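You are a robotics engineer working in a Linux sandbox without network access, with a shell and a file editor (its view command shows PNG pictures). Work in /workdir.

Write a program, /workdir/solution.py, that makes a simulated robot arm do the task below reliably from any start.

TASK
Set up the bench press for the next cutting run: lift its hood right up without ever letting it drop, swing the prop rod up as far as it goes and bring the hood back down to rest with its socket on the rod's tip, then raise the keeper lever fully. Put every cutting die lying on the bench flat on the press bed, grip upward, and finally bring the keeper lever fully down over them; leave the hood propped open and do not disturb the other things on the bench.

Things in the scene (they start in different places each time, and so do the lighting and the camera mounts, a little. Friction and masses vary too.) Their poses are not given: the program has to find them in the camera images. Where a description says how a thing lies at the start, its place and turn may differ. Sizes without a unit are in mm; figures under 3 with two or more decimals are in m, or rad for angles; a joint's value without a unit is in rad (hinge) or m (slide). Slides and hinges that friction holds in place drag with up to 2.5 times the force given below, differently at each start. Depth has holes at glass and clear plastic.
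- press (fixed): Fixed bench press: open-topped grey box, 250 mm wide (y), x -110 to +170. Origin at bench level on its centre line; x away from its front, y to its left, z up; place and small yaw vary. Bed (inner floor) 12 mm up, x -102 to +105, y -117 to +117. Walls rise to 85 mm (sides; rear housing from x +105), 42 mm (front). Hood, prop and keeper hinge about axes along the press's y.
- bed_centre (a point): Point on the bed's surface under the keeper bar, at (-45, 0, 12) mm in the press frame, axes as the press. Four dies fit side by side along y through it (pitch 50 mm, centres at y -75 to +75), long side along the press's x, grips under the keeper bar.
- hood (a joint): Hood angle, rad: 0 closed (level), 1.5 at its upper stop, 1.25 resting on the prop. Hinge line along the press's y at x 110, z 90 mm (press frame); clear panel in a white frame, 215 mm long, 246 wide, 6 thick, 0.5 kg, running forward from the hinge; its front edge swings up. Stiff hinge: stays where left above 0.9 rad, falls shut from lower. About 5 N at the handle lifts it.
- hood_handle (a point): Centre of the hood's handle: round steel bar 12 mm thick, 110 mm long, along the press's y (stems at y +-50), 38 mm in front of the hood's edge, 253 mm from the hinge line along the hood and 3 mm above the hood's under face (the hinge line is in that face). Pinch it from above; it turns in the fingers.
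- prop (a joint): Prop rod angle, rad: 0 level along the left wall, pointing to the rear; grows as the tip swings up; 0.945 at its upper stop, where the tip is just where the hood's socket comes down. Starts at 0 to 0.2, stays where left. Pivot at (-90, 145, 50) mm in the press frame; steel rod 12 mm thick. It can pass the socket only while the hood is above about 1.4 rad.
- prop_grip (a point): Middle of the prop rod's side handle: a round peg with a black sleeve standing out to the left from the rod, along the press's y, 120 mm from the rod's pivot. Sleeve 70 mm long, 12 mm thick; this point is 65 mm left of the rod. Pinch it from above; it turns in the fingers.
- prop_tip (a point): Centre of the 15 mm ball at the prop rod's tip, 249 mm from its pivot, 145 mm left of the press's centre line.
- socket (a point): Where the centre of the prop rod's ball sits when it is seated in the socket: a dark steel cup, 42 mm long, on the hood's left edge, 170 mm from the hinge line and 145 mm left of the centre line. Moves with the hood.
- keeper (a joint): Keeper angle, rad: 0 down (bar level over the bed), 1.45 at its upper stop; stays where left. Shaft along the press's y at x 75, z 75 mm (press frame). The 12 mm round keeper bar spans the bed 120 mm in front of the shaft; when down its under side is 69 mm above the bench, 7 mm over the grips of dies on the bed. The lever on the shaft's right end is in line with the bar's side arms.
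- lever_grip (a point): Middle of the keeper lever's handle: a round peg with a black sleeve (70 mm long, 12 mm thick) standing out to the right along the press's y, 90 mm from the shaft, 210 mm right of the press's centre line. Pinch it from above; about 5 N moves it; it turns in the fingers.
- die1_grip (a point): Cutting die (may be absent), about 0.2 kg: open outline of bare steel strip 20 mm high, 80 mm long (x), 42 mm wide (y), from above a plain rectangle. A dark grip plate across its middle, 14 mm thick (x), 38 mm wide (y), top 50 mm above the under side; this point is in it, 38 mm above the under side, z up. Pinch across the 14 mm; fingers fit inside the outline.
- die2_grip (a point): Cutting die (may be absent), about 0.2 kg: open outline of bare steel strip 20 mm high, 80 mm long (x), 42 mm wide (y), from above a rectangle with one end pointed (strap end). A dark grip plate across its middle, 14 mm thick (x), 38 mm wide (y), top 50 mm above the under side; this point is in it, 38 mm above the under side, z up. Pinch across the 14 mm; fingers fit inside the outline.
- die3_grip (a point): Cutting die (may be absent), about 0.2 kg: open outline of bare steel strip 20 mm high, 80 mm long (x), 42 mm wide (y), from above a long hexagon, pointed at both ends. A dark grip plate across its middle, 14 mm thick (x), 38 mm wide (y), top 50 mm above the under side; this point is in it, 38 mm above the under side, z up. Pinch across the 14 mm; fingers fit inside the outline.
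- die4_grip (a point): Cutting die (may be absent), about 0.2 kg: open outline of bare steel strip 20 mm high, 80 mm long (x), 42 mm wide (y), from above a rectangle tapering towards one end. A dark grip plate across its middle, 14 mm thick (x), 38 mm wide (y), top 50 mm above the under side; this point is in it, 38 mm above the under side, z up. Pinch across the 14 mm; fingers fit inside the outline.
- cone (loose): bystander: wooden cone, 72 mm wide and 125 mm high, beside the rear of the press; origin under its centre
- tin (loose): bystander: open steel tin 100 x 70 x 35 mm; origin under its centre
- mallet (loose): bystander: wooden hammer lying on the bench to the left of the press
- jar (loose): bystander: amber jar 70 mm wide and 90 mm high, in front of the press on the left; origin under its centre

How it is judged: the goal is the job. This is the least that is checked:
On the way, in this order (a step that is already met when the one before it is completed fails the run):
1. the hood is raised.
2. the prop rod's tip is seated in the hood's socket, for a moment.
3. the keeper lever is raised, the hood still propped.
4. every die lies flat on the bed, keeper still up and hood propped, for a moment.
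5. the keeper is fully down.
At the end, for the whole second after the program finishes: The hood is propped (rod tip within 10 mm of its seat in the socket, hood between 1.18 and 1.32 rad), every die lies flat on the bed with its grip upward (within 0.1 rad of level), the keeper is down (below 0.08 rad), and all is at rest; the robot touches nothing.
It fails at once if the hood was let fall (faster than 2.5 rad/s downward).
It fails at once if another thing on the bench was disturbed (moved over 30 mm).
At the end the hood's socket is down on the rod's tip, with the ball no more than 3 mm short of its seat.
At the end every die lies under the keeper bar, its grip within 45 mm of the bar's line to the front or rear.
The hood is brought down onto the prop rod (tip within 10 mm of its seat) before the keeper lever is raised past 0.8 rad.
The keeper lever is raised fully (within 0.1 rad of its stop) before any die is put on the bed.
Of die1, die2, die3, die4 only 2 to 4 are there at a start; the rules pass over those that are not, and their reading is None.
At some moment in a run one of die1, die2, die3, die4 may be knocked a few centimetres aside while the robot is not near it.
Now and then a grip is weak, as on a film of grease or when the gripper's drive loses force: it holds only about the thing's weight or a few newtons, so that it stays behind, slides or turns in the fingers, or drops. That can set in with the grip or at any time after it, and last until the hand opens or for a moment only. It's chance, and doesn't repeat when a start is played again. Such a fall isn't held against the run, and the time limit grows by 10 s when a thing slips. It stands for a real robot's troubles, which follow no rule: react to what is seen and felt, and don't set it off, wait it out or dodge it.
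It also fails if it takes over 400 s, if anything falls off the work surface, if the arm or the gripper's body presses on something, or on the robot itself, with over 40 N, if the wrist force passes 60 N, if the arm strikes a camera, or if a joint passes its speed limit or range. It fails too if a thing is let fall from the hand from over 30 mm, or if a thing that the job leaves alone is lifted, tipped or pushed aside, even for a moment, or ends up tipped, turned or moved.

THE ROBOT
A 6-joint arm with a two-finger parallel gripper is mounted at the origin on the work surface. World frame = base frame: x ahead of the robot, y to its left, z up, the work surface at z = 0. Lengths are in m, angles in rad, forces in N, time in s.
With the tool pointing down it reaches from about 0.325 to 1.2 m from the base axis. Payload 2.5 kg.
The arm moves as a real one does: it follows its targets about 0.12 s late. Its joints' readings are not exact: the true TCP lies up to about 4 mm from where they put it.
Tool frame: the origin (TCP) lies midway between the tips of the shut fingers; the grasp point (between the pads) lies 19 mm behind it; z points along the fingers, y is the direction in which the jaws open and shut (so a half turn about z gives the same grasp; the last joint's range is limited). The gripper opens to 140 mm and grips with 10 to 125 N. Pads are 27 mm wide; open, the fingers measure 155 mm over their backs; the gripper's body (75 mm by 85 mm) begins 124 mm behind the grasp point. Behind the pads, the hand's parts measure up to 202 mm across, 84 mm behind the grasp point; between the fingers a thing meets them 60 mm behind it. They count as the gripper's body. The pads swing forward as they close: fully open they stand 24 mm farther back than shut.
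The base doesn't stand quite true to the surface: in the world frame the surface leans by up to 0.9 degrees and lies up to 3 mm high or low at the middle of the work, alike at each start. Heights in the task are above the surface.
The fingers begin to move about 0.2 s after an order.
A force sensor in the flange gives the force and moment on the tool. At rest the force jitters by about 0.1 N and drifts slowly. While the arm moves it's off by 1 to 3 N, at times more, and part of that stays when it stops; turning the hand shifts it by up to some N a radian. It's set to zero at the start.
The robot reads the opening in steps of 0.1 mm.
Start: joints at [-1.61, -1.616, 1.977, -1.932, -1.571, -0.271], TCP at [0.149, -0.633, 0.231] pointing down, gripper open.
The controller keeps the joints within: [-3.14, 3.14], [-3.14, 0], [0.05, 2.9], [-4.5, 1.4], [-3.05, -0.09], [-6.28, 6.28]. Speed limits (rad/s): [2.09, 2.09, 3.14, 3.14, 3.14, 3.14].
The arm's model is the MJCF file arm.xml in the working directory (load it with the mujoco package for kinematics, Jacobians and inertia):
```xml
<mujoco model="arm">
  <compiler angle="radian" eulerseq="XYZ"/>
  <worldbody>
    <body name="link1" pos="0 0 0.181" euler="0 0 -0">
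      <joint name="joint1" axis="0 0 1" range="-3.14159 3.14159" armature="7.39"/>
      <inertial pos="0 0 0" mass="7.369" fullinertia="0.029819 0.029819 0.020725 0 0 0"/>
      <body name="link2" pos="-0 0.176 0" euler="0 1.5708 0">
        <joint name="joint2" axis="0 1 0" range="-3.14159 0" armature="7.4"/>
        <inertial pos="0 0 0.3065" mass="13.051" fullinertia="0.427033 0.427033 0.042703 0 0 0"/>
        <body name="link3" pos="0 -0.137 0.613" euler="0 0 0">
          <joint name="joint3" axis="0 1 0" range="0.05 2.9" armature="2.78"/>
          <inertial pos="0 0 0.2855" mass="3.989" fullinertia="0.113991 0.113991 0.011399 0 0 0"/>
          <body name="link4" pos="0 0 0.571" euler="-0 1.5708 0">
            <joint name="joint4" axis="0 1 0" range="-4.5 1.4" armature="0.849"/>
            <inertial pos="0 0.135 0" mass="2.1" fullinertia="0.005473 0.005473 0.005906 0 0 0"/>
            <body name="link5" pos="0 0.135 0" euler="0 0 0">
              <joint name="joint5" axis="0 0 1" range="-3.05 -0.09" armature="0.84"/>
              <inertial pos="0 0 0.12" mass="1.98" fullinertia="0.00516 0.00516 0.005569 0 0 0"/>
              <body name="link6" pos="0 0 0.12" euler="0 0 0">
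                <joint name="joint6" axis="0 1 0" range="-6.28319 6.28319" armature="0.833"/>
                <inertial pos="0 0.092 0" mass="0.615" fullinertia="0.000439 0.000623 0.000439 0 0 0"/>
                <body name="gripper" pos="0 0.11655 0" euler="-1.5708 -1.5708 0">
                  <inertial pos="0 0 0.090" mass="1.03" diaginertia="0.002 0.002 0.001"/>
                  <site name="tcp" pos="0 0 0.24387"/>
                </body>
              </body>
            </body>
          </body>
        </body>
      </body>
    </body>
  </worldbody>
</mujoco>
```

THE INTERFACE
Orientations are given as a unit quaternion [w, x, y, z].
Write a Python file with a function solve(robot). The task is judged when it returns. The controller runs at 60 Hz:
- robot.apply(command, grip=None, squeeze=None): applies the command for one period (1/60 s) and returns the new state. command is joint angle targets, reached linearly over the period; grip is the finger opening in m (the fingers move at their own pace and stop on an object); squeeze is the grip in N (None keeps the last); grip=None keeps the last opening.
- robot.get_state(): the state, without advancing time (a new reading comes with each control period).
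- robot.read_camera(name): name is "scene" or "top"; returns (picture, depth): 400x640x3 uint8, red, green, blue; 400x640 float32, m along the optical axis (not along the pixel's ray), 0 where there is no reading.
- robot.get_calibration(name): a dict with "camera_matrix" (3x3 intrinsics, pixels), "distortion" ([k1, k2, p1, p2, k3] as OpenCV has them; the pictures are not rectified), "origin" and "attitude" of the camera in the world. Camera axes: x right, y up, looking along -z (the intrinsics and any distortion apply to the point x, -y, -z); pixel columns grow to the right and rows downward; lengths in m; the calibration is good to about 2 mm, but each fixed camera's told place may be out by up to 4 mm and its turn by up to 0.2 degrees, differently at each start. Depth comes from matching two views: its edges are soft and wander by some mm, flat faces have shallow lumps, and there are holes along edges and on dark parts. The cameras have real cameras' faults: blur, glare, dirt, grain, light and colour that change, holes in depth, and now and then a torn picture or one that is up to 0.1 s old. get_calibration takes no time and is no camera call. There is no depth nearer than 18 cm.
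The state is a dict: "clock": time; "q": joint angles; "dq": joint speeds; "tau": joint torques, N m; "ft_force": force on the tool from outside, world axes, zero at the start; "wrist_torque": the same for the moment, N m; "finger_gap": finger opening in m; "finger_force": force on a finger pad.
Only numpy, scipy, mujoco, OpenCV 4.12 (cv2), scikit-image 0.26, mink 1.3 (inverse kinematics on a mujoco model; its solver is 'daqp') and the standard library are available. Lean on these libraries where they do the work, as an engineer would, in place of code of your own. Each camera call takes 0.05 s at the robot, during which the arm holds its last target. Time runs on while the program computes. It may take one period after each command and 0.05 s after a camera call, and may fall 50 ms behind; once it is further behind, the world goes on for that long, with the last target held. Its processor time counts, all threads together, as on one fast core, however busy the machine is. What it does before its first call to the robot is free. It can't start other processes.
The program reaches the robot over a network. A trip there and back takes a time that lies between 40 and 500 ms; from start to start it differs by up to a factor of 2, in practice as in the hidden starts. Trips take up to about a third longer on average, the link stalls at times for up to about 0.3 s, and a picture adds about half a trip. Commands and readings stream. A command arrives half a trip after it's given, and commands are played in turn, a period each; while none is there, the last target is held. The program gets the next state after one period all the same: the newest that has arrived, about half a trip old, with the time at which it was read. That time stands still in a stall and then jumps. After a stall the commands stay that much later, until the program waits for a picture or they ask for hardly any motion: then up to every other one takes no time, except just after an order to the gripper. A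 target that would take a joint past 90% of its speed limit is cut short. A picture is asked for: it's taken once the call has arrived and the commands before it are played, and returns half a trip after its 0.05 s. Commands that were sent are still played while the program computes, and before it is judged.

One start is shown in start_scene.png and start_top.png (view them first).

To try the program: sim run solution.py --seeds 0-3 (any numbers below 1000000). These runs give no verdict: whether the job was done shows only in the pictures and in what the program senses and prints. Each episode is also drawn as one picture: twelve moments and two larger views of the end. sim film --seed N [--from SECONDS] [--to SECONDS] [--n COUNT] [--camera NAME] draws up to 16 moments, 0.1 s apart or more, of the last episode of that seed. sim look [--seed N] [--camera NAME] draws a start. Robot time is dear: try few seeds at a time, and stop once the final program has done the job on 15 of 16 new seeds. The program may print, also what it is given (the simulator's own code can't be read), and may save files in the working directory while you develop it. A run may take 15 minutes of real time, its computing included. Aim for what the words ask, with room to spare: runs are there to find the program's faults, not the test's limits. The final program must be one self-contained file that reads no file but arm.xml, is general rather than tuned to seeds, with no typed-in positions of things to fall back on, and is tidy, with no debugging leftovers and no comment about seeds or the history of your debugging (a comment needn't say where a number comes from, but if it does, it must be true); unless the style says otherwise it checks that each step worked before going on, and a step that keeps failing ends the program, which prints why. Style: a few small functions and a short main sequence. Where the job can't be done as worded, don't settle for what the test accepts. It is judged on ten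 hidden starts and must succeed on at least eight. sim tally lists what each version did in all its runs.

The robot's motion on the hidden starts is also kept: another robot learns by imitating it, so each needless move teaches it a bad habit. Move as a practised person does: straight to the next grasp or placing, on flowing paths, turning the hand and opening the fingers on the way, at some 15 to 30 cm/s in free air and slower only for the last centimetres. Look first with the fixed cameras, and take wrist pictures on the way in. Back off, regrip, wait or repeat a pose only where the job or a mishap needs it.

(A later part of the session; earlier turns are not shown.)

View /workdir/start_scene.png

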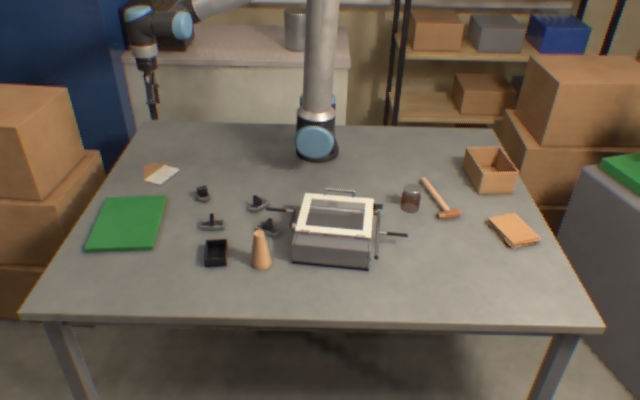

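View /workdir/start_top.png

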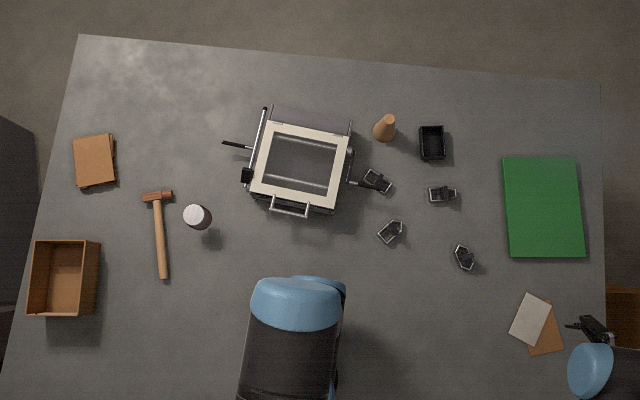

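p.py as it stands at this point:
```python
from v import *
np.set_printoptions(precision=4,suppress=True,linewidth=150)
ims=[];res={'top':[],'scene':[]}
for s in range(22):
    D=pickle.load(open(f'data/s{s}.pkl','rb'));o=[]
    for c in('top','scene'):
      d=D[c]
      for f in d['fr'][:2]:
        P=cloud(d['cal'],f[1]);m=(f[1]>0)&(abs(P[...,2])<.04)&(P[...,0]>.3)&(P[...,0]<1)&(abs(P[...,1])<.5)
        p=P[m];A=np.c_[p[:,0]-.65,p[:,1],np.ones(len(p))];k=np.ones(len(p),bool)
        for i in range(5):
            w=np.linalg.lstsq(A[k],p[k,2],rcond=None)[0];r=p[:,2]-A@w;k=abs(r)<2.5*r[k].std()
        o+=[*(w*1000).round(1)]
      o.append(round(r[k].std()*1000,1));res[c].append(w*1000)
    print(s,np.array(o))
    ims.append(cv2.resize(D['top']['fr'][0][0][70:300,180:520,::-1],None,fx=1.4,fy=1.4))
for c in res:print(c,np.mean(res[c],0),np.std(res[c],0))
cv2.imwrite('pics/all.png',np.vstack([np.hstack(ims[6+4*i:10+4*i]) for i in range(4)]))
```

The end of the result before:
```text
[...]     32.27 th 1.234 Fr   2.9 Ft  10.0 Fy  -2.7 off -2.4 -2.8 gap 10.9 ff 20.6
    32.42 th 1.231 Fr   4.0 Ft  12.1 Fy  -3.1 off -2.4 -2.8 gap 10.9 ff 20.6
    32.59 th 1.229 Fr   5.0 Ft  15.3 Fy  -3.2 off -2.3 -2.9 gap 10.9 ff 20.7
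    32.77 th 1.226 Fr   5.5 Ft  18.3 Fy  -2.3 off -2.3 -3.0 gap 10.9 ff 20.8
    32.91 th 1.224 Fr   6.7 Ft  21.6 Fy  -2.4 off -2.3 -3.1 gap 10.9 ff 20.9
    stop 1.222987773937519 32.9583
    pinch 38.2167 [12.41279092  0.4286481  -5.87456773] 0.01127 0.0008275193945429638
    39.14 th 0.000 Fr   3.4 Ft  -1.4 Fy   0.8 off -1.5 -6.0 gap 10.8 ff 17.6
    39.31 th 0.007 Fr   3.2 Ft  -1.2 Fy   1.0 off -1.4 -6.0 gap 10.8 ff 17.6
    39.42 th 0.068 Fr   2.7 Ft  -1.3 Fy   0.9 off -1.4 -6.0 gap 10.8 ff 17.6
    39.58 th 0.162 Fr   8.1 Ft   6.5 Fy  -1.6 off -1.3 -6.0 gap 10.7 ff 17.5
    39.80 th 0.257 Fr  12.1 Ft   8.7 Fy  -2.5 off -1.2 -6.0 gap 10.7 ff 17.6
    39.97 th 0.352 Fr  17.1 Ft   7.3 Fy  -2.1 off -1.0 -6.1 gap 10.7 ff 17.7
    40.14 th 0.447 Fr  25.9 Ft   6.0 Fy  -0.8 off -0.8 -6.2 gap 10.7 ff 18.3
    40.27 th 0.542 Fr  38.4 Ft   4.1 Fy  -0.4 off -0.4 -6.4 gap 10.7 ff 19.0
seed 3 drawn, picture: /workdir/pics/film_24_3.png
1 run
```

```bash
cd /workdir; cp data/e1.pkl data/e1_2.pkl; python - <<'E'
import pickle,numpy as np,cv2
L,pics,C=pickle.load(open('data/e1.pkl','rb'))
for r in L[(L[:,0]>39.3)][::3]:
    x,z=r[4]*1e3-75+1.5,r[6]*1e3-75+6;th=np.arctan2(z,-x)
    print("%.2f th %.3f"%(r[0],th),[round(np.hypot(x,z-c*th),2) for c in(6,0,-6)],r[7:10].round(1))
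p=pics[1][1]
cv2.imwrite('pics/a.png',np.vstack([np.hstack([cv2.resize(p[1][n][0][20:320,140:500,::-1],None,fx=2.2,fy=2.2,interpolation=cv2.INTER_CUBIC) for n in p[1]]) for p in pics[1:3]]))
E
```

View /workdir/pics/a.png

```text
39.31 th 0.003 [np.float64(89.56), np.float64(89.56), np.float64(89.56)] [3.1 0.5 1.4]
39.35 th 0.003 [np.float64(89.56), np.float64(89.56), np.float64(89.56)] [3.4 0.5 1.1]
39.40 th 0.003 [np.float64(89.56), np.float64(89.56), np.float64(89.56)] [3.1 0.7 1.4]
39.42 th 0.003 [np.float64(89.56), np.float64(89.56), np.float64(89.56)] [2.8 0.9 1.1]
39.45 th 0.003 [np.float64(89.56), np.float64(89.56), np.float64(89.56)] [3.1 0.7 1.3]
39.53 th 0.005 [np.float64(89.6), np.float64(89.6), np.float64(89.6)] [ 5.  -0.5 -4.4]
39.58 th 0.007 [np.float64(89.69), np.float64(89.69), np.float64(89.69)] [ 7.  -1.6 -7.7]
39.60 th 0.009 [np.float64(89.69), np.float64(89.69), np.float64(89.69)] [ 7.1 -1.7 -8.4]
39.71 th 0.033 [np.float64(89.69), np.float64(89.7), np.float64(89.7)] [ 8.1 -2.7 -9.9]
39.75 th 0.050 [np.float64(89.67), np.float64(89.68), np.float64(89.7)] [  9.1  -2.4 -10.4]
39.80 th 0.075 [np.float64(89.59), np.float64(89.62), np.float64(89.66)] [  9.4  -1.8 -10.8]
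39.86 th 0.108 [np.float64(89.51), np.float64(89.58), np.float64(89.65)] [  9.6  -2.  -12.2]
39.91 th 0.138 [np.float64(89.41), np.float64(89.52), np.float64(89.64)] [ 10.9  -1.  -12.2]
39.96 th 0.169 [np.float64(89.29), np.float64(89.45), np.float64(89.63)] [ 13.5  -2.1 -12.8]
40.00 th 0.195 [np.float64(89.17), np.float64(89.39), np.float64(89.62)] [ 14.4  -1.1 -13.3]
40.04 th 0.221 [np.float64(89.04), np.float64(89.32), np.float64(89.62)] [ 16.4  -1.5 -15. ]
40.09 th 0.253 [np.float64(88.88), np.float64(89.24), np.float64(89.63)] [ 19.7  -1.  -16.6]
40.16 th 0.295 [np.float64(88.64), np.float64(89.14), np.float64(89.67)] [ 22.1  -1.9 -19. ]
40.20 th 0.321 [np.float64(88.48), np.float64(89.07), np.float64(89.7)] [ 25.1  -1.4 -19.5]
40.25 th 0.353 [np.float64(88.28), np.float64(88.99), np.float64(89.75)] [ 28.7  -0.4 -22.3]
40.27 th 0.369 [np.float64(88.18), np.float64(88.95), np.float64(89.78)] [ 30.7  -0.4 -23.3]
40.31 th 0.390 [np.float64(88.04), np.float64(88.91), np.float64(89.82)] [ 33.2  -1.1 -27.1]
40.41 th 0.453 [np.float64(87.62), np.float64(88.78), np.float64(90.0)] [ 41.9  -1.7 -33.9]
```

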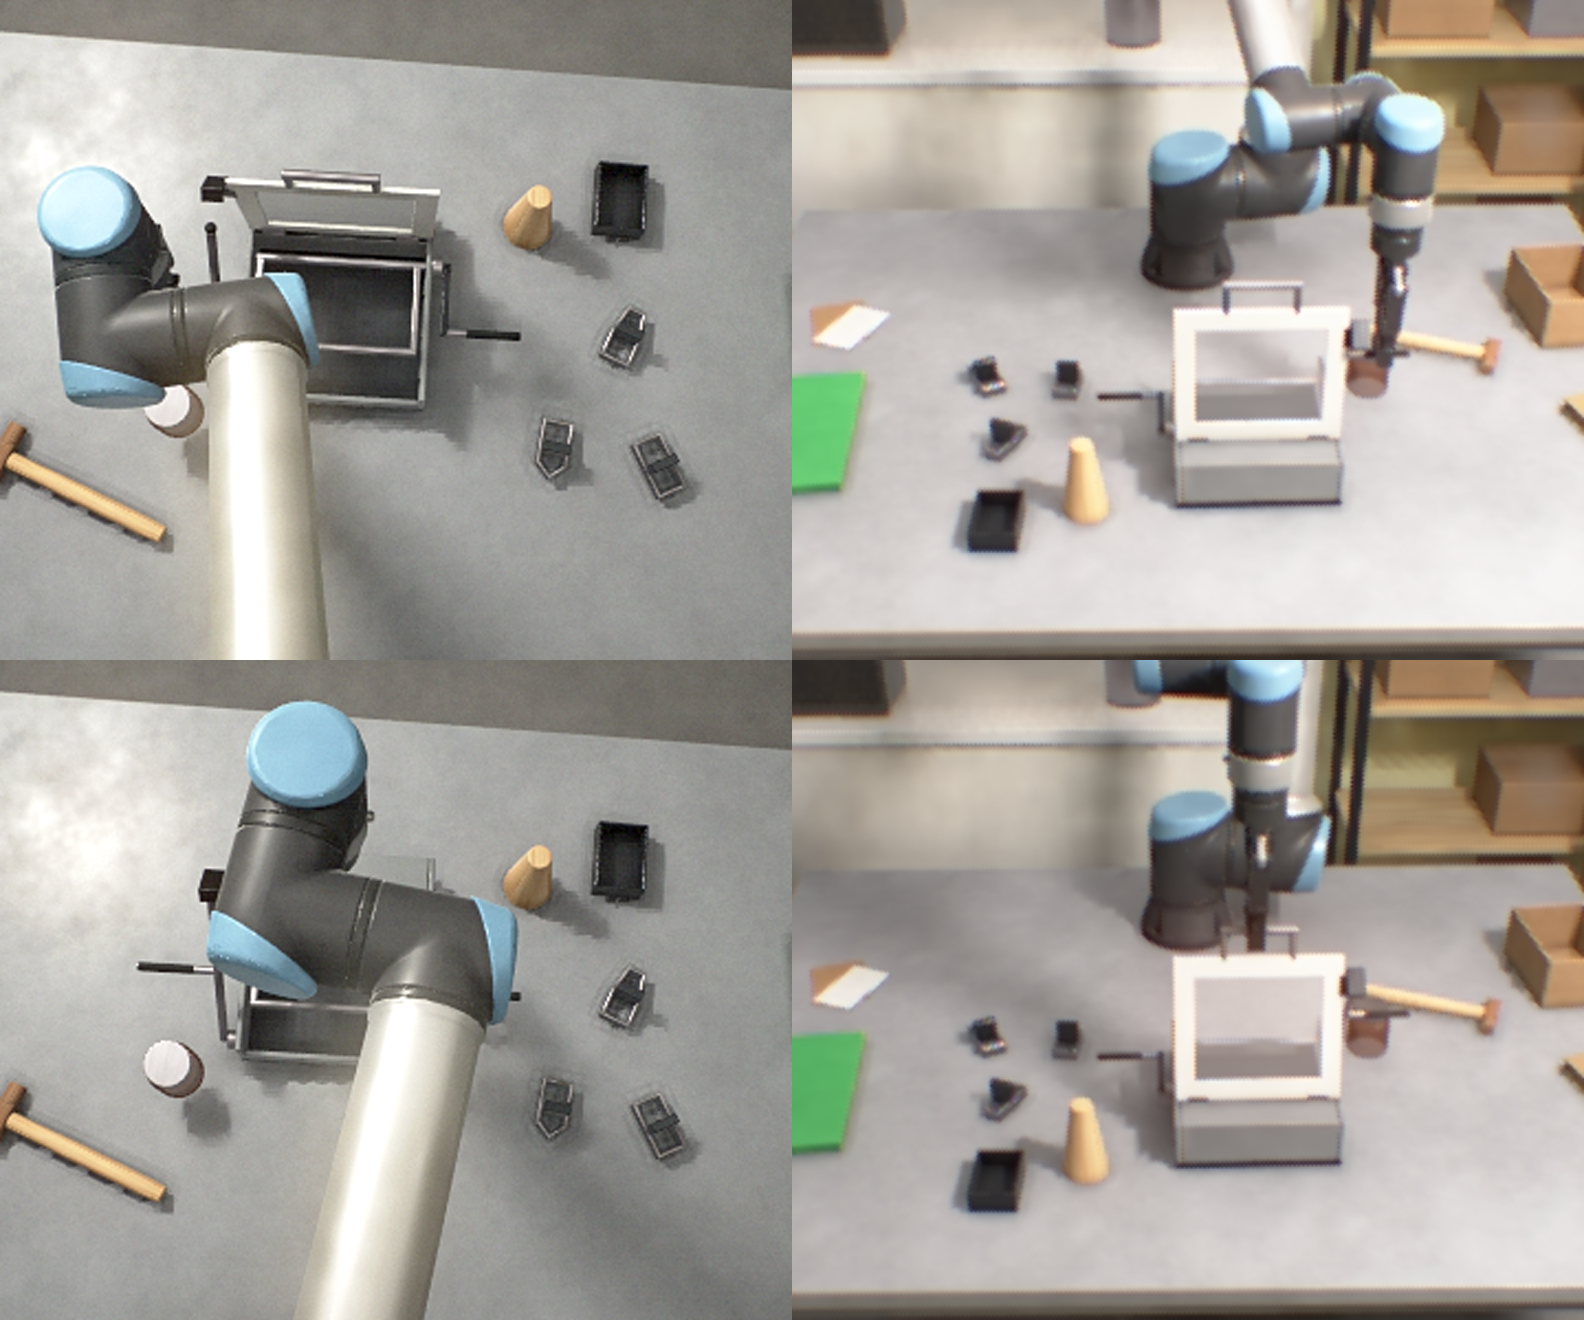

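```bash
cd /workdir; cat > solution.py <<'E'
"""Set up the bench press: prop the hood, raise the keeper, load the dies, lower the keeper.

Once the press is found, everything is in its frame. A hand pose is (x, y, z, yaw, tilt): the
grasp point, the heading of the jaws' axis, and the hand's lean about that axis.
"""
from dataclasses import dataclass
from itertools import product

import cv2
import mujoco
import numpy as np
from scipy import ndimage
from scipy.optimize import least_squares
from scipy.spatial.transform import Rotation

DT = 1 / 60
X, Y, Z, YAW, TILT = np.eye(5)
FAST, SLOW, TURN_RATE = 0.27, 0.08, 1.3
TRIES = 4

WORK_MIDDLE = np.array([0.65, 0.0, 0.0])  # of the part of the surface that the cameras level on
BED_HEIGHT, BAR_X = 0.012, -0.045
SLOTS = (0.0825, 0.0275, -0.0275, -0.0825)
DIE_GRASP, DIE_GAP, CARRY_HEIGHT = 0.044, 0.046, 0.15
HANDLE_GAP, HANDLE_RADIUS, HANDLE_DEPTH = 0.036, 0.006, 0.002
STIFFNESS = 15e3  # N/m, of the hand against a pinched handle
YIELD = 8e-5  # m/s that the hand gives way per N of radial force
PRELOAD = 9.0  # N on the outer pad while a handle is raised

# Boxes about the hand's axis: centre height over the grasp point, then half sizes
# along the jaws' axis, across it, and in height.
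HAND = np.array([[0.012, 0.033, 0.014, 0.031], [0.10, 0.07, 0.02, 0.058],
                 [0.175, 0.043, 0.04, 0.051], [0.31, 0.046, 0.046, 0.085]])
HELD_DIE = np.array([[0.025 - DIE_GRASP, 0.04, 0.021, 0.025]])


class Failure(Exception):
    """A step of the job cannot be completed."""


def rot(axes, angles):
    return Rotation.from_euler(axes, angles).as_matrix()


def distance(a, b):
    """Horizontal distance between points."""
    return np.linalg.norm(a[..., :2] - b[..., :2], axis=-1)


@dataclass
class Hinge:
    """A part of the press that is swung by a round handle."""
    name: str
    pivot: tuple  # the point of the hinge line that the handle circles
    offset: tuple  # from there to the handle at angle 0
    sense: int  # of its turn about y
    top: float  # angle of the upper stop
    speed: float  # of the handle while it is raised
    angle: float = 0.0

    @property
    def radius(self):
        return np.linalg.norm(self.offset)

    def handle(self, angle):
        return self.pivot + rot("y", self.sense * angle) @ self.offset


@dataclass(eq=False)
class Die:
    place: np.ndarray  # middle of its under side
    yaw: float
    in_view: bool  # nothing hid it in the latest picture

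    @property
    def on_bed(self):
        return over_bed(self.place)

    @property
    def loaded(self):
        return self.on_bed and abs(self.place[0] - BAR_X) < 0.025 and self.place[2] == BED_HEIGHT


def over_bed(p):
    return (abs(p[..., 0]) < 0.096) & (abs(p[..., 1]) < 0.111)


# ---------------------------------------------------------------- seeing

class Camera:
    def __init__(self, robot, name):
        calibration = robot.get_calibration(name)
        self.robot, self.name, self.depth_scale = robot, name, 1.0
        self.matrix, self.origin = calibration["camera_matrix"], np.array(calibration["origin"])
        attitude = Rotation.from_quat(calibration["attitude"], scalar_first=True)
        self.axes = attitude.as_matrix() * [1, -1, -1]
        self.snap()
        v, u = np.indices(self.depth.shape)
        self.rays = np.dstack([u, v, np.ones_like(u)]) @ np.linalg.inv(self.matrix).T

    def snap(self):
        self.picture, depth = self.robot.read_camera(self.name)
        self.depth = np.where(depth > 0, depth, np.nan)

    def cloud(self):
        return self.rays @ (self.depth_scale * self.axes.T) * self.depth[..., None] + self.origin

    def sample(self, image, points):
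        """Values of an image where the points appear in it."""
        p = (points - self.origin) @ self.axes @ self.matrix.T
        pixels = [p[..., 1] / p[..., 2], p[..., 0] / p[..., 2]]
        return ndimage.map_coordinates(image, pixels, output=float, order=1)

    def grey(self, points):
        return self.sample(cv2.cvtColor(self.picture, cv2.COLOR_RGB2GRAY), points)

    def rebase(self, axes, origin):
        self.axes, self.origin = axes.T @ self.axes, axes.T @ (self.origin - origin)


def fit_bench(camera):
    """The bench's lean (a rotation vector) and height, as one camera sees them."""
    p = camera.cloud()[::2, ::2] - WORK_MIDDLE
    p = p[(abs(p) < [0.35, 0.55, 0.03]).all(-1)]
    terms, keep = np.c_[p[:, :2], np.ones(len(p))], np.ones(len(p), bool)
    for _ in range(4):
        plane = np.linalg.lstsq(terms[keep], p[keep, 2], rcond=None)[0]
        error = p[:, 2] - terms @ plane
        keep = abs(error) < 2.5 * error[keep].std()
    return np.array([plane[1], -plane[0], 0]), plane[2]


def level(cameras):
    """Make the bench the plane z = 0 for each camera, and return its axes in the world."""
    leans = [fit_bench(camera)[0] for camera in cameras]
    for camera, lean in zip(cameras, leans):
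        camera.axes = Rotation.from_rotvec(np.mean(leans, 0) - lean).as_matrix() @ camera.axes
    axes = Rotation.from_rotvec(np.mean(leans, 0)).as_matrix()
    for camera in cameras:
        camera.rebase(axes, WORK_MIDDLE - axes @ WORK_MIDDLE)
        camera.depth_scale = camera.origin[2] / (camera.origin[2] - fit_bench(camera)[1])
    return axes


def find_press(camera):
    """Rough (x, y, yaw) of the shut press: a box of its size, whose clear panel has no depth."""
    x, y = np.mgrid[0.25:1.2:0.004, -0.6:0.6:0.004]
    z = camera.cloud()[..., 2]
    lid = (np.isnan(z) | (abs(z - 0.09) < 0.02)).astype(np.uint8)
    plan = (camera.sample(lid, np.dstack([x, y, np.full_like(x, 0.09)])) > 0.5).astype(np.uint8)
    disc = cv2.getStructuringElement(cv2.MORPH_ELLIPSE, (31, 31))
    labels, count = ndimage.label(cv2.morphologyEx(cv2.medianBlur(plan, 3), cv2.MORPH_OPEN, disc))
    for label in range(1, count + 1):
        centre, size, turn = cv2.minAreaRect(np.dstack([x, y])[labels == label].astype(np.float32))
        if np.allclose(sorted(size), (0.25, 0.275), atol=0.025):
            yaw = np.radians((turn + 45) % 90 - 45)
            return np.r_[centre, yaw] - rot("z", yaw) @ [0.03, 0, 0]
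    return None


def fit_hood_frame(camera, pose):
    """Refine the press's pose on the edges of the hood's white frame; None if they do not fit."""
    points, normals = [], []
    for (half, to_white), side, along in product(
            [((0.1075, 0.123), -1), ((0.0785, 0.094), 1)],
            np.array([(1, 0), (-1, 0), (0, 1), (0, -1)]), np.linspace(-0.8, 0.8, 20)):
        points.append([*((side + along * side[::-1]) * half + (0.0025, 0)), 0.096])
        normals.append([*(to_white * side), 0])
    points, normals = np.array(points), np.array(normals)
    terms = np.c_[normals[:, :2], np.cross(points, normals)[:, 2]]
    for span in (0.018, 0.008, 0.005):
        axes, steps = rot("z", pose[2]), np.arange(-span, span, 0.0005)
        lines = (points[:, None] + normals[:, None] * steps[:, None]) @ axes.T + [*pose[:2], 0]
        slope = ndimage.gaussian_filter1d(camera.grey(lines), 4, order=1, mode="nearest")
        edges = steps[slope.argmax(1)]
        fit = least_squares(lambda s: terms @ s - edges, np.zeros(3), loss="soft_l1", f_scale=1e-3)
        pose = pose + axes @ fit.x
    return pose if np.median(abs(fit.fun)) < 0.002 else None


def locate_press(robot):
    """Both cameras, set in the press frame, and that frame's axes and origin in the world."""
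    for _ in range(TRIES):
        cameras = Camera(robot, "top"), Camera(robot, "scene")
        bench, rough = level(cameras), find_press(cameras[0])
        if rough is None:
            continue
        top, scene = (fit_hood_frame(camera, rough) for camera in cameras)
        if top is None or scene is None or (abs(top - scene) > [0.025, 0.015, 0.02]).any():
            continue
        for camera, pose in zip(cameras, (top, scene)):
            camera.rebase(rot("z", pose[2]), [*pose[:2], 0])
        x, y, yaw = top + (scene - top) * [0, 0.5, 0.25]  # the slanting view says little about x
        return cameras, bench @ rot("z", yaw), WORK_MIDDLE + bench @ ([x, y, 0] - WORK_MIDDLE)
    raise Failure("the press was not found in the pictures")


def sleeve_angle(cameras, hinge, low, high):
    """The angle in a range at which the handle's black sleeve shows best as a dark line."""
    angles = np.arange(max(low, 0), min(high, hinge.top), 0.004)
    lines = np.array([hinge.handle(a) for a in angles])[:, None] + np.linspace(-Y, Y, 15)[:, :3] * 0.028
    score = 0
    for camera in cameras:
        aside = np.cross(camera.origin - hinge.pivot, Y[:3])
        aside *= 0.001 / np.linalg.norm(aside)
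        shade = [np.log(camera.grey(lines + mm * aside).mean(1) + 20) for mm in (-9, -3, 3, 9)]
        score = score + np.dot([1, -1, -1, 1], shade)
    return angles[ndimage.gaussian_filter1d(score, 3, mode="nearest").argmax()]


def see_angle(cameras, hinge, hand):
    """A hinge's angle, from the depth points on its handle's circle that are not the hand's."""
    p = np.concatenate([camera.cloud().reshape(-1, 3) for camera in cameras])
    p = p[abs(p[:, 1] - hinge.pivot[1]) < 0.035]
    p = p[(distance(p, hand) > 0.08) | (p[:, 2] < hand[2] - 0.03)]
    angles = np.arange(0, hinge.top + 0.01, 0.01)
    votes = [np.exp(-((p - hinge.handle(a))[:, ::2] ** 2).sum(1) / 0.012 ** 2).sum() for a in angles]
    if max(votes) < 5:
        raise Failure(f"the {hinge.name}'s handle cannot be seen")
    angle = angles[np.argmax(votes)]
    if hinge.name == "hood":
        return angle if angle > 0.1 else 0.0
    return sleeve_angle(cameras, hinge, angle - 0.12, angle + 0.12)


def grow(mask, pixels):
    return cv2.dilate(mask.astype(np.uint8), np.ones((2 * pixels + 1,) * 2, np.uint8)) > 0


def see_dies(camera, cloud):
    """Dies on the bench or the bed: colourless patches of a grip plate's size and height."""
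    bed = over_bed(cloud)
    height = cloud[..., 2] - BED_HEIGHT * bed
    press = (abs(cloud[..., 0] - 0.03) < 0.148) & (abs(cloud[..., 1] - 0.06) < 0.195)
    tall = height > 0.075
    plates = (height > 0.03) & (height < 0.066) & (bed | ~press) & ~grow(tall, 1)
    labels, _ = ndimage.label(plates, np.ones((3, 3)))
    crowded = grow((height > 0.066) & (~press | (height > 0.1)), 4)
    white = np.median(camera.picture[::8, ::8][abs(height[::8, ::8]) < 0.01], axis=0)
    dies = []
    for label, box in enumerate(ndimage.find_objects(labels), 1):
        patch = labels[box] == label
        if not 28 <= patch.sum() <= 140:
            continue
        p, colour = cloud[box][patch], camera.picture[box][patch].mean(0) / white
        spread, axes = np.linalg.eigh(np.cov(p[:, :2].T))
        centre, rise = p.mean(0), np.percentile(height[box][patch], 80) - 0.049
        if (np.ptp(colour) > 0.25 * colour.max() + 0.03 or rise < -0.009
                or not 0.007 < spread[1] ** 0.5 < 0.017 or spread[0] ** 0.5 > 0.008):
            continue
        centre[2] = BED_HEIGHT * over_bed(centre) + (rise if rise > 0.009 else 0)
        dies.append(Die(centre, np.arctan2(axes[1, 0], axes[0, 0]), not crowded[box][patch].any()))
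    return dies


class Bench:
    """What is known of the press, the dies and the things that stand in the hand's way."""

    def __init__(self, cameras):
        self.top, self.scene = self.cameras = cameras
        self.hood = Hinge("hood", (0.11, 0, 0.09), (-0.253, 0, 0.003), 1, 1.5, 0.13)
        self.prop = Hinge("prop", (-0.09, 0.21, 0.05), (0.12, 0, 0), -1, 0.945, 0.055)
        self.keeper = Hinge("keeper", (0.075, -0.21, 0.075), (-0.09, 0, 0), 1, 1.45, 0.045)
        self.prop.angle = sleeve_angle(cameras, self.prop, 0, 0.22)
        self.shift = 0.0  # along x, from where the press was seen to where it was felt
        self.dies = see_dies(self.top, self.top.cloud())
        p = self.top.cloud()
        p = p[(abs(p[..., 2] - 0.11) < 0.022) & (abs(p[..., 1] - 0.02) < 0.6)]
        p = p[(abs(p[:, 1] - 0.02) > 0.17) & (abs(p[:, 0]) < 0.35)]
        cells, counts = np.unique(np.round(p[:, :2] / 0.015), axis=0, return_counts=True)
        self.bystanders = [[*(0.015 * c), z] for c in cells[counts > 5] for z in (0.08, 0.125)]

    def look(self):
        """Update the dies from the top camera, remembering those that are now hidden."""
        self.top.snap()
        cloud = self.top.cloud()
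        seen = see_dies(self.top, cloud)
        dies = [die for die in seen if die.in_view]
        filled = grow(~(cloud[..., 2] < 0.035), 1).astype(np.uint8)
        for die in self.dies + [die for die in seen if not die.in_view]:
            if (self.top.sample(filled, die.place[None] + [0, 0, 0.05])[0] > 0.5
                    and all(distance(die.place, other.place) > 0.035 for other in dies)):
                die.in_view = False
                dies.append(die)
        self.dies = dies

    def unmoved(self, dies):
        """Those of the dies whose grips the scene camera shows where they were last seen."""
        self.scene.snap()
        p = self.scene.cloud()
        p = p[abs(p[..., 2] - 0.045) < 0.016]
        grips = [p[distance(p, die.place) < 0.035] for die in dies]
        return [die for die, grip in zip(dies, grips)
                if len(grip) > 12 and distance(grip.mean(0), die.place) < 0.009]

    def obstacles(self):
        """Points along the press's edges and moving parts, and on the tall bystanders."""
        def on(hinge, radius, y):
            x, _, z = hinge.pivot + (hinge.handle(hinge.angle) - hinge.pivot) * radius / hinge.radius
            return x, y, z

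        hood, prop, keeper = self.hood, self.prop, self.keeper
        lines = [(on(prop, 0, 0.145), on(prop, 0.255, 0.145)),
                 (on(prop, 0.12, 0.145), on(prop, 0.12, 0.245)),
                 (on(keeper, 0, -0.145), on(keeper, 0.095, -0.145)),
                 (on(keeper, 0.09, -0.145), on(keeper, 0.09, -0.245)),
                 (on(keeper, 0.12, -0.11), on(keeper, 0.12, 0.11)),
                 (on(hood, 0.15, 0.16), on(hood, 0.195, 0.16)),
                 (on(hood, 0.215, -0.123), on(hood, 0.215, 0.123)),
                 (on(hood, 0.256, -0.055), on(hood, 0.256, 0.055))]
        for y in (-0.123, 0.123):
            lines += [(on(hood, 0, y), on(hood, 0.215, y)), ((-0.11, y, 0.085), (0.17, y, 0.085))]
        return np.vstack([np.linspace(a, b, 12) for a, b in lines] + self.bystanders)


# ---------------------------------------------------------------- moving

class Arm:
    DOWN = np.array([[0, 1, 0], [1, 0, 0], [0, 0, -1]])  # tool axes at no yaw and no tilt

    def __init__(self, robot, model, axes, origin):
        self.robot, self.axes, self.origin = robot, axes, origin
        self.model, self.data = model, mujoco.MjData(model)
        self.state = robot.get_state()
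        self.q = np.array(self.state["q"])
        point, tool = self.forward(self.q)
        self.pose = np.r_[point, np.arctan2(tool[1, 1], tool[0, 1]), 0]

    def forward(self, q):
        self.data.qpos[:] = q
        mujoco.mj_kinematics(self.model, self.data)
        tool = self.axes.T @ self.data.site_xmat[0].reshape(3, 3)
        return (self.data.site_xpos[0] - self.origin) @ self.axes - 0.019 * tool[:, 2], tool

    def force(self):
        return self.state["ft_force"] @ self.axes

    def empty(self):
        return self.state["finger_gap"] < 0.007

    def headings(self, yaw):
        """The yaws that put the jaws along a line and suit the last joint, nearest first."""
        turns = (yaw - self.pose[3]) % np.pi + np.pi * np.arange(-2, 2)
        return [self.pose[3] + t for t in sorted(turns, key=abs) if abs(self.q[5] - t) < 4.8][:2]

    def step(self, pose, grip=None, squeeze=None):
        """Command a nearby pose for one period."""
        goal, jacobian = rot("ZX", pose[3:]) @ self.DOWN, np.zeros((6, 6))
        for _ in range(2):
            point, tool = self.forward(self.q)
            mujoco.mj_comPos(self.model, self.data)
            mujoco.mj_jacSite(self.model, self.data, jacobian[:3], jacobian[3:], 0)
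            error = np.array([pose[:3] - point, Rotation.from_matrix(goal @ tool.T).as_rotvec()])
            self.q = self.q + np.linalg.solve(jacobian, (error @ self.axes.T).ravel())
        self.pose, self.state = pose, self.robot.apply(self.q, grip, squeeze)

    def move(self, legs, grip=None, abort=lambda: False):
        """Flow through (pose, speed) legs with rounded corners; brake if abort() says so."""
        path = [self.pose]
        for pose, speed in legs:
            change = pose - path[-1]
            time = max(np.linalg.norm(change[:3]) / speed, abs(change[3:]).max() / TURN_RATE)
            path.extend(np.linspace(path[-1], pose, int(time / DT) + 2)[1:])
        window = np.hanning(31)
        path = ndimage.convolve1d(np.pad(path, ((13, 14), (0, 0)), "edge"),
                                  window / window.sum(), axis=0, mode="nearest")
        for i, pose in enumerate(path):
            self.step(pose, grip)
            if abort():
                for at in i + np.cumsum(np.linspace(1, 0, 14)):
                    self.step(np.array([np.interp(at, range(len(path)), c) for c in path.T]))
                return False
        return True

    def pinch(self, squeeze):
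        """Close the fingers; True if they stop on something."""
        for _ in range(120):
            self.step(self.pose, 0.0, squeeze)
            if self.empty() or self.state["finger_force"] > 0.6 * squeeze:
                break
        for _ in range(4):
            self.step(self.pose)
        return not self.empty()

    def release(self):
        for _ in range(8):
            self.step(self.pose, HANDLE_GAP)


def backed(pose, length):
    """A pose drawn back along the fingers."""
    return pose + np.r_[rot("ZX", pose[3:])[:, 2] * length, 0, 0]


def clearance(waypoints, obstacles, boxes=HAND):
    """Least distance from the hand to the obstacles along straight legs."""
    poses = np.vstack([np.linspace(a, b, int(np.linalg.norm((b - a)[:3]) / 0.025) + 2)
                       for a, b in zip(waypoints, waypoints[1:])])
    p = ((obstacles - poses[:, None, :3]) @ rot("ZX", poses[:, 3:])).reshape(-1, 3)
    p = p[(abs(p[:, 0]) < 0.11) & (abs(p[:, 1]) < 0.09)]
    outside = abs(p[:, None] - boxes[:, :1] * Z[:3]) - boxes[:, 1:]
    return (np.linalg.norm(outside.clip(0), axis=-1) + outside.max(-1).clip(None, 0)).min(initial=1)


def first_clear(options, room, wanted):
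    """The first option that has the wanted room, or else the one with the most."""
    rooms = []
    for option in options:
        rooms.append(room(option))
        if rooms[-1] >= wanted:
            return option
    if max(rooms) < 0:
        raise Failure("there is no room for the hand")
    return options[np.argmax(rooms)]


def travel(arm, bench, goal, lift, drop, grip=None):
    """Draw back by lift, cross by the shortest clear way, and come down by drop onto the goal.

    With no grip given the hand carries a die, and stops (returning False) if it loses it.
    """
    start, end = backed(arm.pose, lift), backed(goal, drop)
    obstacles, boxes = bench.obstacles(), HAND if grip else np.vstack([HAND, HELD_DIE])
    vias = [start + share * (end - start) + size * way for share, size, way in product(
        (0.15, 0.5, 0.85), (0.03, 0.06, 0.1, 0.15, 0.22), (Z, -X, Y, -Y, Z - X, -X - Y))]
    vias.sort(key=lambda v: np.linalg.norm((v - start)[:3]) + np.linalg.norm((v - end)[:3]))
    wanted = min(0.028, *(clearance([p, p], obstacles, boxes) - 0.003 for p in (start, end)))
    via = first_clear([(start + end) / 2] + vias,
                      lambda v: clearance([start, v, end], obstacles, boxes), wanted)
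    legs = [(start, 0.8 * FAST), (via, FAST), (end, FAST), (backed(goal, min(drop, 0.015)), 0.8 * FAST),
            (goal, SLOW)]
    return arm.move(legs, grip, lambda: not grip and arm.empty())


def way_out(arm):
    """How far the open hand draws back before it moves across."""
    return max(0.055, 0.135 - arm.pose[2])


# ---------------------------------------------------------------- the hinges

def reach_handle(arm, bench, hinge):
    goal = np.r_[hinge.handle(hinge.angle), arm.headings(0)[0], 0]
    goal += bench.shift * X - HANDLE_DEPTH * Z
    if not np.allclose(goal, arm.pose):
        travel(arm, bench, goal, way_out(arm), 0.055, HANDLE_GAP)


def centre_on_handle(arm, bench, tare, preload):
    """Shift along the jaws until the pinched handle presses on the hand with just the preload."""
    push = (arm.force() - tare)[0]
    slack = max(0.0, arm.state["finger_gap"] - 0.0113)
    shift = push / STIFFNESS + np.sign(push) * slack / 2
    bench.shift += shift
    goal = arm.pose + (shift - preload / STIFFNESS) * X
    for pose in np.linspace(arm.pose, goal, 10):
        arm.step(pose)


def turn_to_stop(arm, hinge, target, tare):
    """Carry the pinched handle round its hinge; True if a stop is felt at about the target.

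    A rising handle rolls along whichever pad presses harder, and would wedge the hand. So the
    outer pad is kept loaded, the hand climbs by the rolled length, and it yields radially.
    """
    way, radius = np.sign(target - hinge.angle), hinge.radius
    preload, roll = (PRELOAD, HANDLE_RADIUS) if way > 0 else (0.0, 0.0)
    speed, drags, clock, stale = 0.0, [], None, 0
    for _ in range(int(20 / DT)):
        outward = (hinge.handle(hinge.angle) - hinge.pivot) / radius
        ahead = way * hinge.sense * np.array([outward[2], 0, -outward[0]])
        force, left = arm.force() - tare, way * (target - hinge.angle) * radius
        strain, drag = force @ outward - preload * abs(outward[0]), -force @ ahead
        if arm.empty() or left < -0.012 or np.linalg.norm(force) > 45:
            return False
        if left > 0.004 or not drags:
            drags.append(drag)
        elif drag > np.median(drags[-40:]) + 5:
            return True
        stale, clock = stale + 1 if arm.state["clock"] == clock else 0, arm.state["clock"]
        limit = hinge.speed * (1 + outward[2] ** 4 if way > 0 else 2)
        limit *= np.clip((22 - abs(strain)) / 14, 0, 1) * (stale < 6)
        speed += np.clip(min(limit, max(0.004, 4 * left)) - speed, -0.8 * DT, 0.3 * DT)
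        angle = hinge.angle + way * speed * DT / radius
        change = hinge.handle(angle) - hinge.handle(hinge.angle) + YIELD * strain * DT * outward
        arm.step(arm.pose + np.r_[change, 0, 0] + roll * (angle - hinge.angle) * Z, squeeze=18)
        hinge.angle = angle
    return False


def swing(arm, bench, hinge, target):
    """Swing a hinge against its stop at the target angle, regripping if the handle slips."""
    for _ in range(TRIES):
        reach_handle(arm, bench, hinge)
        tare = arm.force()
        held = arm.pinch(10)
        if held and hinge.angle < 0.8:
            centre_on_handle(arm, bench, tare, -hinge.sense * PRELOAD * (target > hinge.angle))
        done = held and turn_to_stop(arm, hinge, target, tare)
        arm.release()
        if done:
            hinge.angle = target
            return
        print(f"The {hinge.name} did not reach its stop; looking for its handle.")
        arm.move([(backed(arm.pose, 0.07), FAST)])
        for camera in bench.cameras:
            camera.snap()
        hinge.angle = see_angle(bench.cameras, hinge, arm.pose)
    raise Failure(f"the {hinge.name} could not be swung to {target} rad")


# ---------------------------------------------------------------- the dies

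def grasp_pose(arm, bench, die):
    """A pinch on the die's grip, leaning only as far as the things around it demand."""
    obstacles, yaw = bench.obstacles(), arm.headings(die.yaw)[0]
    poses = [np.r_[die.place, yaw, tilt] + (DIE_GRASP + 0.008 * abs(tilt)) * Z
             for tilt in sorted(np.linspace(-0.6, 0.6, 9), key=abs)]
    return first_clear(poses, lambda p: clearance([p, backed(p, 0.08)], obstacles), 0.016)


def free_slots(bench, held):
    """Free places along the keeper bar, as y; the middle ones if there are few dies."""
    def free(y):
        return all(abs(d.place[1] - y) > 0.022 + 0.021 * abs(np.cos(d.yaw))
                   + 0.04 * max(0, abs(np.sin(d.yaw)) - 0.2)
                   for d in bench.dies if d.on_bed and d is not held)
    return [y for y in SLOTS if free(y)]


def load_die(arm, bench, die):
    """Take a die to a free place under the keeper bar; False if it is missed or lost."""
    grasp = grasp_pose(arm, bench, die)
    travel(arm, bench, grasp, way_out(arm), 0.08, DIE_GAP)
    arm.step(arm.pose, 0.0, 16)
    bench.look()
    bench.dies = [d for d in bench.dies if distance(d.place, die.place) > 0.03] + [die]
    places = [np.array([BAR_X, y, BED_HEIGHT + grasp[2] - die.place[2], yaw, grasp[4]])
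              for y in free_slots(bench, die) for yaw in arm.headings(0)]
    done = arm.pinch(16) and arm.state["finger_gap"] < 0.02 and bool(places)
    if done:
        obstacles = bench.obstacles()
        place = first_clear(places, lambda p: clearance([p, backed(p, 0.1)], obstacles), 0.012)
        done = travel(arm, bench, place, 0.105 if die.on_bed else 0.08, 0.105)
    arm.release()
    if done:
        die.place, die.yaw = np.r_[place[:2], BED_HEIGHT], 0.0
    return done


def stand_aside(arm, bench):
    """Take the arm out of the top camera's view of the dies' side of the bench."""
    goal = np.array([-0.1, 0.07, 0.2, arm.headings(0)[0], 0])
    travel(arm, bench, goal, way_out(arm), 0.0, DIE_GAP)


def next_die(arm, bench):
    """The nearest die that still has to be loaded, freshly seen where possible, or None."""
    def waiting():
        bench.look()
        dies = [die for die in bench.dies if not die.loaded]
        return dies, [die for die in dies if die.in_view]

    dies, sure = waiting()
    if dies and not sure:
        sure = bench.unmoved(dies)
    if dies and not sure:
        stand_aside(arm, bench)
        dies, sure = waiting()
    return min(sure or dies, key=lambda die: abs(die.place[1]), default=None)


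def load_dies(arm, bench):
    """Load every die, and check the bed once the hand is back at the keeper lever."""
    count = len(bench.dies)
    for _ in range(len(SLOTS) + 2 * TRIES):
        die = next_die(arm, bench)
        if die is None:
            reach_handle(arm, bench, bench.keeper)
            die = next_die(arm, bench)
        if die is None and len(bench.dies) >= count:
            return
        if die is None or not load_die(arm, bench, die):
            print("A die is not where it should be; looking for it.")
            stand_aside(arm, bench)
    raise Failure("not every die could be put on the bed")


def solve(robot):
    cv2.setNumThreads(1)
    model = mujoco.MjModel.from_xml_path("arm.xml")
    try:
        cameras, axes, origin = locate_press(robot)
        arm, bench = Arm(robot, model, axes, origin), Bench(cameras)
        swing(arm, bench, bench.hood, bench.hood.top)
        swing(arm, bench, bench.prop, bench.prop.top)
        bench.look()
        swing(arm, bench, bench.hood, 1.25)
        swing(arm, bench, bench.keeper, bench.keeper.top)
        load_dies(arm, bench)
        swing(arm, bench, bench.keeper, 0.0)
        arm.move([(backed(arm.pose, 0.07), FAST)])
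        print(f"The press is set up with {len(bench.dies)} dies.")
    except Failure as failure:
        print(f"Stopped: {failure}.")
E
cat > t2.py <<'E'
from solution import *
import pickle,time,copy
np.set_printoptions(precision=3,suppress=True,linewidth=190)
class Fake:
    def __init__(s,D,k):s.D=D;s.k=k
    def get_calibration(s,n):return s.D[n]['cal']
    def read_camera(s,n):return s.D[n]['fr'][s.k]
for s in range(22):
  D=pickle.load(open(f'data/s{s}.pkl','rb'))
  for k in (0,1):
    t=time.process_time();C,ax,o=locate_press(Fake(D,k));b=Bench(C);t=time.process_time()-t
    kp=copy.copy(b.keeper);kp.offset=rot('y',-.2)@kp.offset
    pp=copy.copy(b.prop);pp.offset=rot('y',.2)@pp.offset
    print(s,'%.2f'%t,'prop',np.array([b.prop.angle]+[sleeve_angle([c],pp,.1,.5)-.2 for c in C]+[see_angle(C,b.prop,np.ones(5))]),'kp',np.array([sleeve_angle(c,kp,0,.4)-.2 for c in (C,C[:1],C[1:])]),see_angle(C,b.hood,np.ones(5)),len(b.bystanders),[(int(d.in_view),round(float(d.place[2]),3)) for d in b.dies])
E
python t2.py
```

```text
0 0.11 prop [0.16 0.16 0.16 0.16] kp [0.072 0.04  0.1  ] 0.0 40 [(1, 0.0), (0, 0.0), (1, 0.0), (1, 0.0)]
0 0.09 prop [0.156 0.16  0.156 0.156] kp [0.072 0.04  0.092] 0.0 42 [(1, 0.0), (0, 0.0), (1, 0.0), (1, 0.0)]
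1 0.09 prop [0.064 0.044 0.068 0.064] kp [0.032 0.016 0.048] 0.0 32 [(1, 0.0), (1, 0.0), (1, 0.0), (1, 0.0)]
1 0.08 prop [0.064 0.04  0.072 0.064] kp [0.032 0.02  0.048] 0.0 38 [(1, 0.0), (1, 0.0), (1, 0.0), (1, 0.0)]
2 0.08 prop [0.124 0.032 0.128 0.124] kp [0.052 0.036 0.064] 0.0 24 [(1, 0.0), (1, 0.0), (1, 0.0), (1, 0.0)]
2 0.08 prop [0.12  0.028 0.128 0.12 ] kp [0.052 0.04  0.064] 0.0 22 [(1, 0.0), (1, 0.0), (1, 0.0), (1, 0.0)]
3 0.09 prop [ 0.016 -0.032  0.036  0.016] kp [ 0.028 -0.016  0.064] 0.0 52 [(1, 0.0), (1, 0.0), (1, 0.0)]
3 0.08 prop [ 0.016 -0.032  0.036  0.016] kp [ 0.028 -0.024  0.068] 0.0 52 [(1, 0.0), (1, 0.0), (1, 0.0)]
4 0.08 prop [0.112 0.076 0.116 0.112] kp [0.02  0.004 0.032] 0.0 52 [(1, 0.0), (1, 0.0), (1, 0.0)]
4 0.08 prop [0.108 0.072 0.116 0.108] kp [0.02  0.004 0.032] 0.0 50 [(1, 0.0), (1, 0.0), (1, 0.0)]
5 0.08 prop [0.016 0.004 0.02  0.016] kp [ 0.02  -0.104  0.032] 0.0 36 [(1, 0.0), (1, 0.0)]
5 0.08 prop [0.016 0.008 0.02  0.016] kp [ 0.02  -0.116  0.032] 0.0 34 [(1, 0.0), (1, 0.0)]
6 0.08 prop [0.204 0.12  0.2   0.198] kp [0.048 0.036 0.052] 0.0 46 [(1, 0.0), (1, 0.0)]
6 0.08 prop [0.204 0.128 0.2   0.2  ] kp [0.052 0.04  0.056] 0.0 48 [(1, 0.0), (1, 0.0)]
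7 0.08 prop [0.052 0.004 0.068 0.052] kp [ 0.048 -0.024  0.084] 0.0 46 [(1, 0.0), (1, 0.0), (1, 0.0), (1, 0.0), (0, 0.01)]
7 0.08 prop [0.052 0.    0.072 0.052] kp [ 0.044 -0.024  0.084] 0.0 48 [(1, 0.0), (1, 0.0), (1, 0.0), (1, 0.0)]
8 0.08 prop [0.184 0.152 0.184 0.184] kp [ 0.024 -0.012  0.052] 0.0 52 [(1, 0.0), (1, 0.0), (1, 0.0)]
8 0.08 prop [0.184 0.152 0.184 0.184] kp [ 0.024 -0.012  0.052] 0.0 52 [(1, 0.0), (1, 0.0), (1, 0.0)]
9 0.08 prop [0.144 0.088 0.152 0.144] kp [0.068 0.06  0.08 ] 0.0 34 [(1, 0.0), (1, 0.0), (1, 0.0), (1, 0.0)]
9 0.08 prop [0.148 0.12  0.152 0.148] kp [0.064 0.056 0.076] 0.0 30 [(1, 0.0), (1, 0.0), (1, 0.0), (1, 0.0)]
10 0.08 prop [0.104 0.076 0.108 0.104] kp [ 0.004 -0.04   0.028] 0.0 30 [(1, 0.0), (1, 0.0), (1, 0.0), (1, 0.0)]
10 0.08 prop [0.104 0.08  0.108 0.104] kp [ 0.004 -0.036  0.032] 0.0 22 [(1, 0.0), (1, 0.0), (1, 0.0), (1, 0.0)]
11 0.08 prop [0.024 0.024 0.024 0.024] kp [0.08  0.036 0.1  ] 0.0 44 [(1, 0.0), (1, 0.0), (1, 0.0), (1, 0.0), (0, 0.0)]
11 0.08 prop [0.024 0.024 0.024 0.024] kp [0.076 0.028 0.096] 0.0 32 [(1, 0.0), (1, 0.0), (1, 0.0), (1, 0.0)]
12 0.08 prop [0.072 0.028 0.084 0.072] kp [ 0.008 -0.072  0.04 ] 0.0 40 [(1, 0.0), (1, 0.0), (1, 0.0), (1, 0.0)]
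12 0.08 prop [0.076 0.016 0.088 0.076] kp [ 0.008 -0.056  0.036] 0.0 48 [(1, 0.0), (1, 0.0), (1, 0.0), (1, 0.0)]
13 0.08 prop [ 0.016 -0.024  0.024  0.016] kp [0.076 0.02  0.088] 0.0 52 [(1, 0.0), (1, 0.0), (1, 0.0)]
13 0.08 prop [ 0.012 -0.024  0.02   0.012] kp [0.072 0.008 0.084] 0.0 36 [(1, 0.0), (1, 0.0), (1, 0.0)]
14 0.08 prop [0.136 0.052 0.144 0.136] kp [ 0.044 -0.02   0.072] 0.0 60 [(1, 0.0), (1, 0.0), (1, 0.0), (1, 0.0)]
14 0.08 prop [0.136 0.052 0.144 0.136] kp [ 0.044 -0.024  0.072] 0.0 60 [(1, 0.0), (1, 0.0), (1, 0.0), (1, 0.0)]
15 0.08 prop [0.124 0.052 0.132 0.124] kp [ 0.    -0.052  0.032] 0.0 42 [(1, 0.0), (1, 0.0), (1, 0.0), (1, 0.0)]
15 0.08 prop [0.124 0.056 0.128 0.124] kp [ 0.    -0.048  0.032] 0.0 38 [(1, 0.0), (1, 0.0), (1, 0.0), (1, 0.0)]
16 0.08 prop [0.124 0.072 0.132 0.124] kp [-0.016 -0.064  0.008] 0.0 36 [(1, 0.0), (1, 0.0), (1, 0.0), (1, 0.0)]
16 0.08 prop [0.124 0.076 0.128 0.124] kp [-0.016 -0.068  0.012] 0.0 42 [(1, 0.0), (1, 0.0), (1, 0.0), (1, 0.0)]
17 0.08 prop [0.036 0.036 0.036 0.036] kp [0.028 0.004 0.044] 0.0 36 [(1, 0.0), (1, 0.0)]
17 0.08 prop [0.04  0.032 0.04  0.04 ] kp [0.028 0.004 0.044] 0.0 40 [(1, 0.0), (1, 0.0)]
18 0.08 prop [0.196 0.16  0.196 0.194] kp [ 0.04  -0.024  0.06 ] 0.0 26 [(1, 0.0), (1, 0.0), (1, 0.0), (1, 0.0)]
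18 0.08 prop [0.196 0.164 0.196 0.196] kp [ 0.04  -0.024  0.064] 0.0 26 [(1, 0.0), (1, 0.0), (1, 0.0), (1, 0.0)]
19 0.08 prop [0.056 0.028 0.06  0.056] kp [ 0.044 -0.016  0.08 ] 0.0 42 [(1, 0.0), (1, 0.0), (1, 0.0)]
19 0.08 prop [0.052 0.028 0.06  0.052] kp [ 0.044 -0.016  0.08 ] 0.0 44 [(1, 0.0), (1, 0.0), (1, 0.0)]
20 0.08 prop [0.088 0.076 0.092 0.088] kp [ 0.    -0.056  0.016] 0.0 40 [(1, 0.0), (1, 0.0)]
20 0.08 prop [0.084 0.06  0.092 0.084] kp [-0.008 -0.072  0.012] 0.0 38 [(1, 0.0), (1, 0.0)]
21 0.08 prop [0.044 0.036 0.144 0.044] kp [0.04  0.028 0.1  ] 0.0 32 [(1, 0.0), (1, 0.0), (1, 0.0), (1, 0.0)]
21 0.08 prop [0.04  0.036 0.144 0.04 ] kp [0.04  0.024 0.096] 0.0 32 [(1, 0.0), (1, 0.0), (1, 0.0), (1, 0.0)]
```

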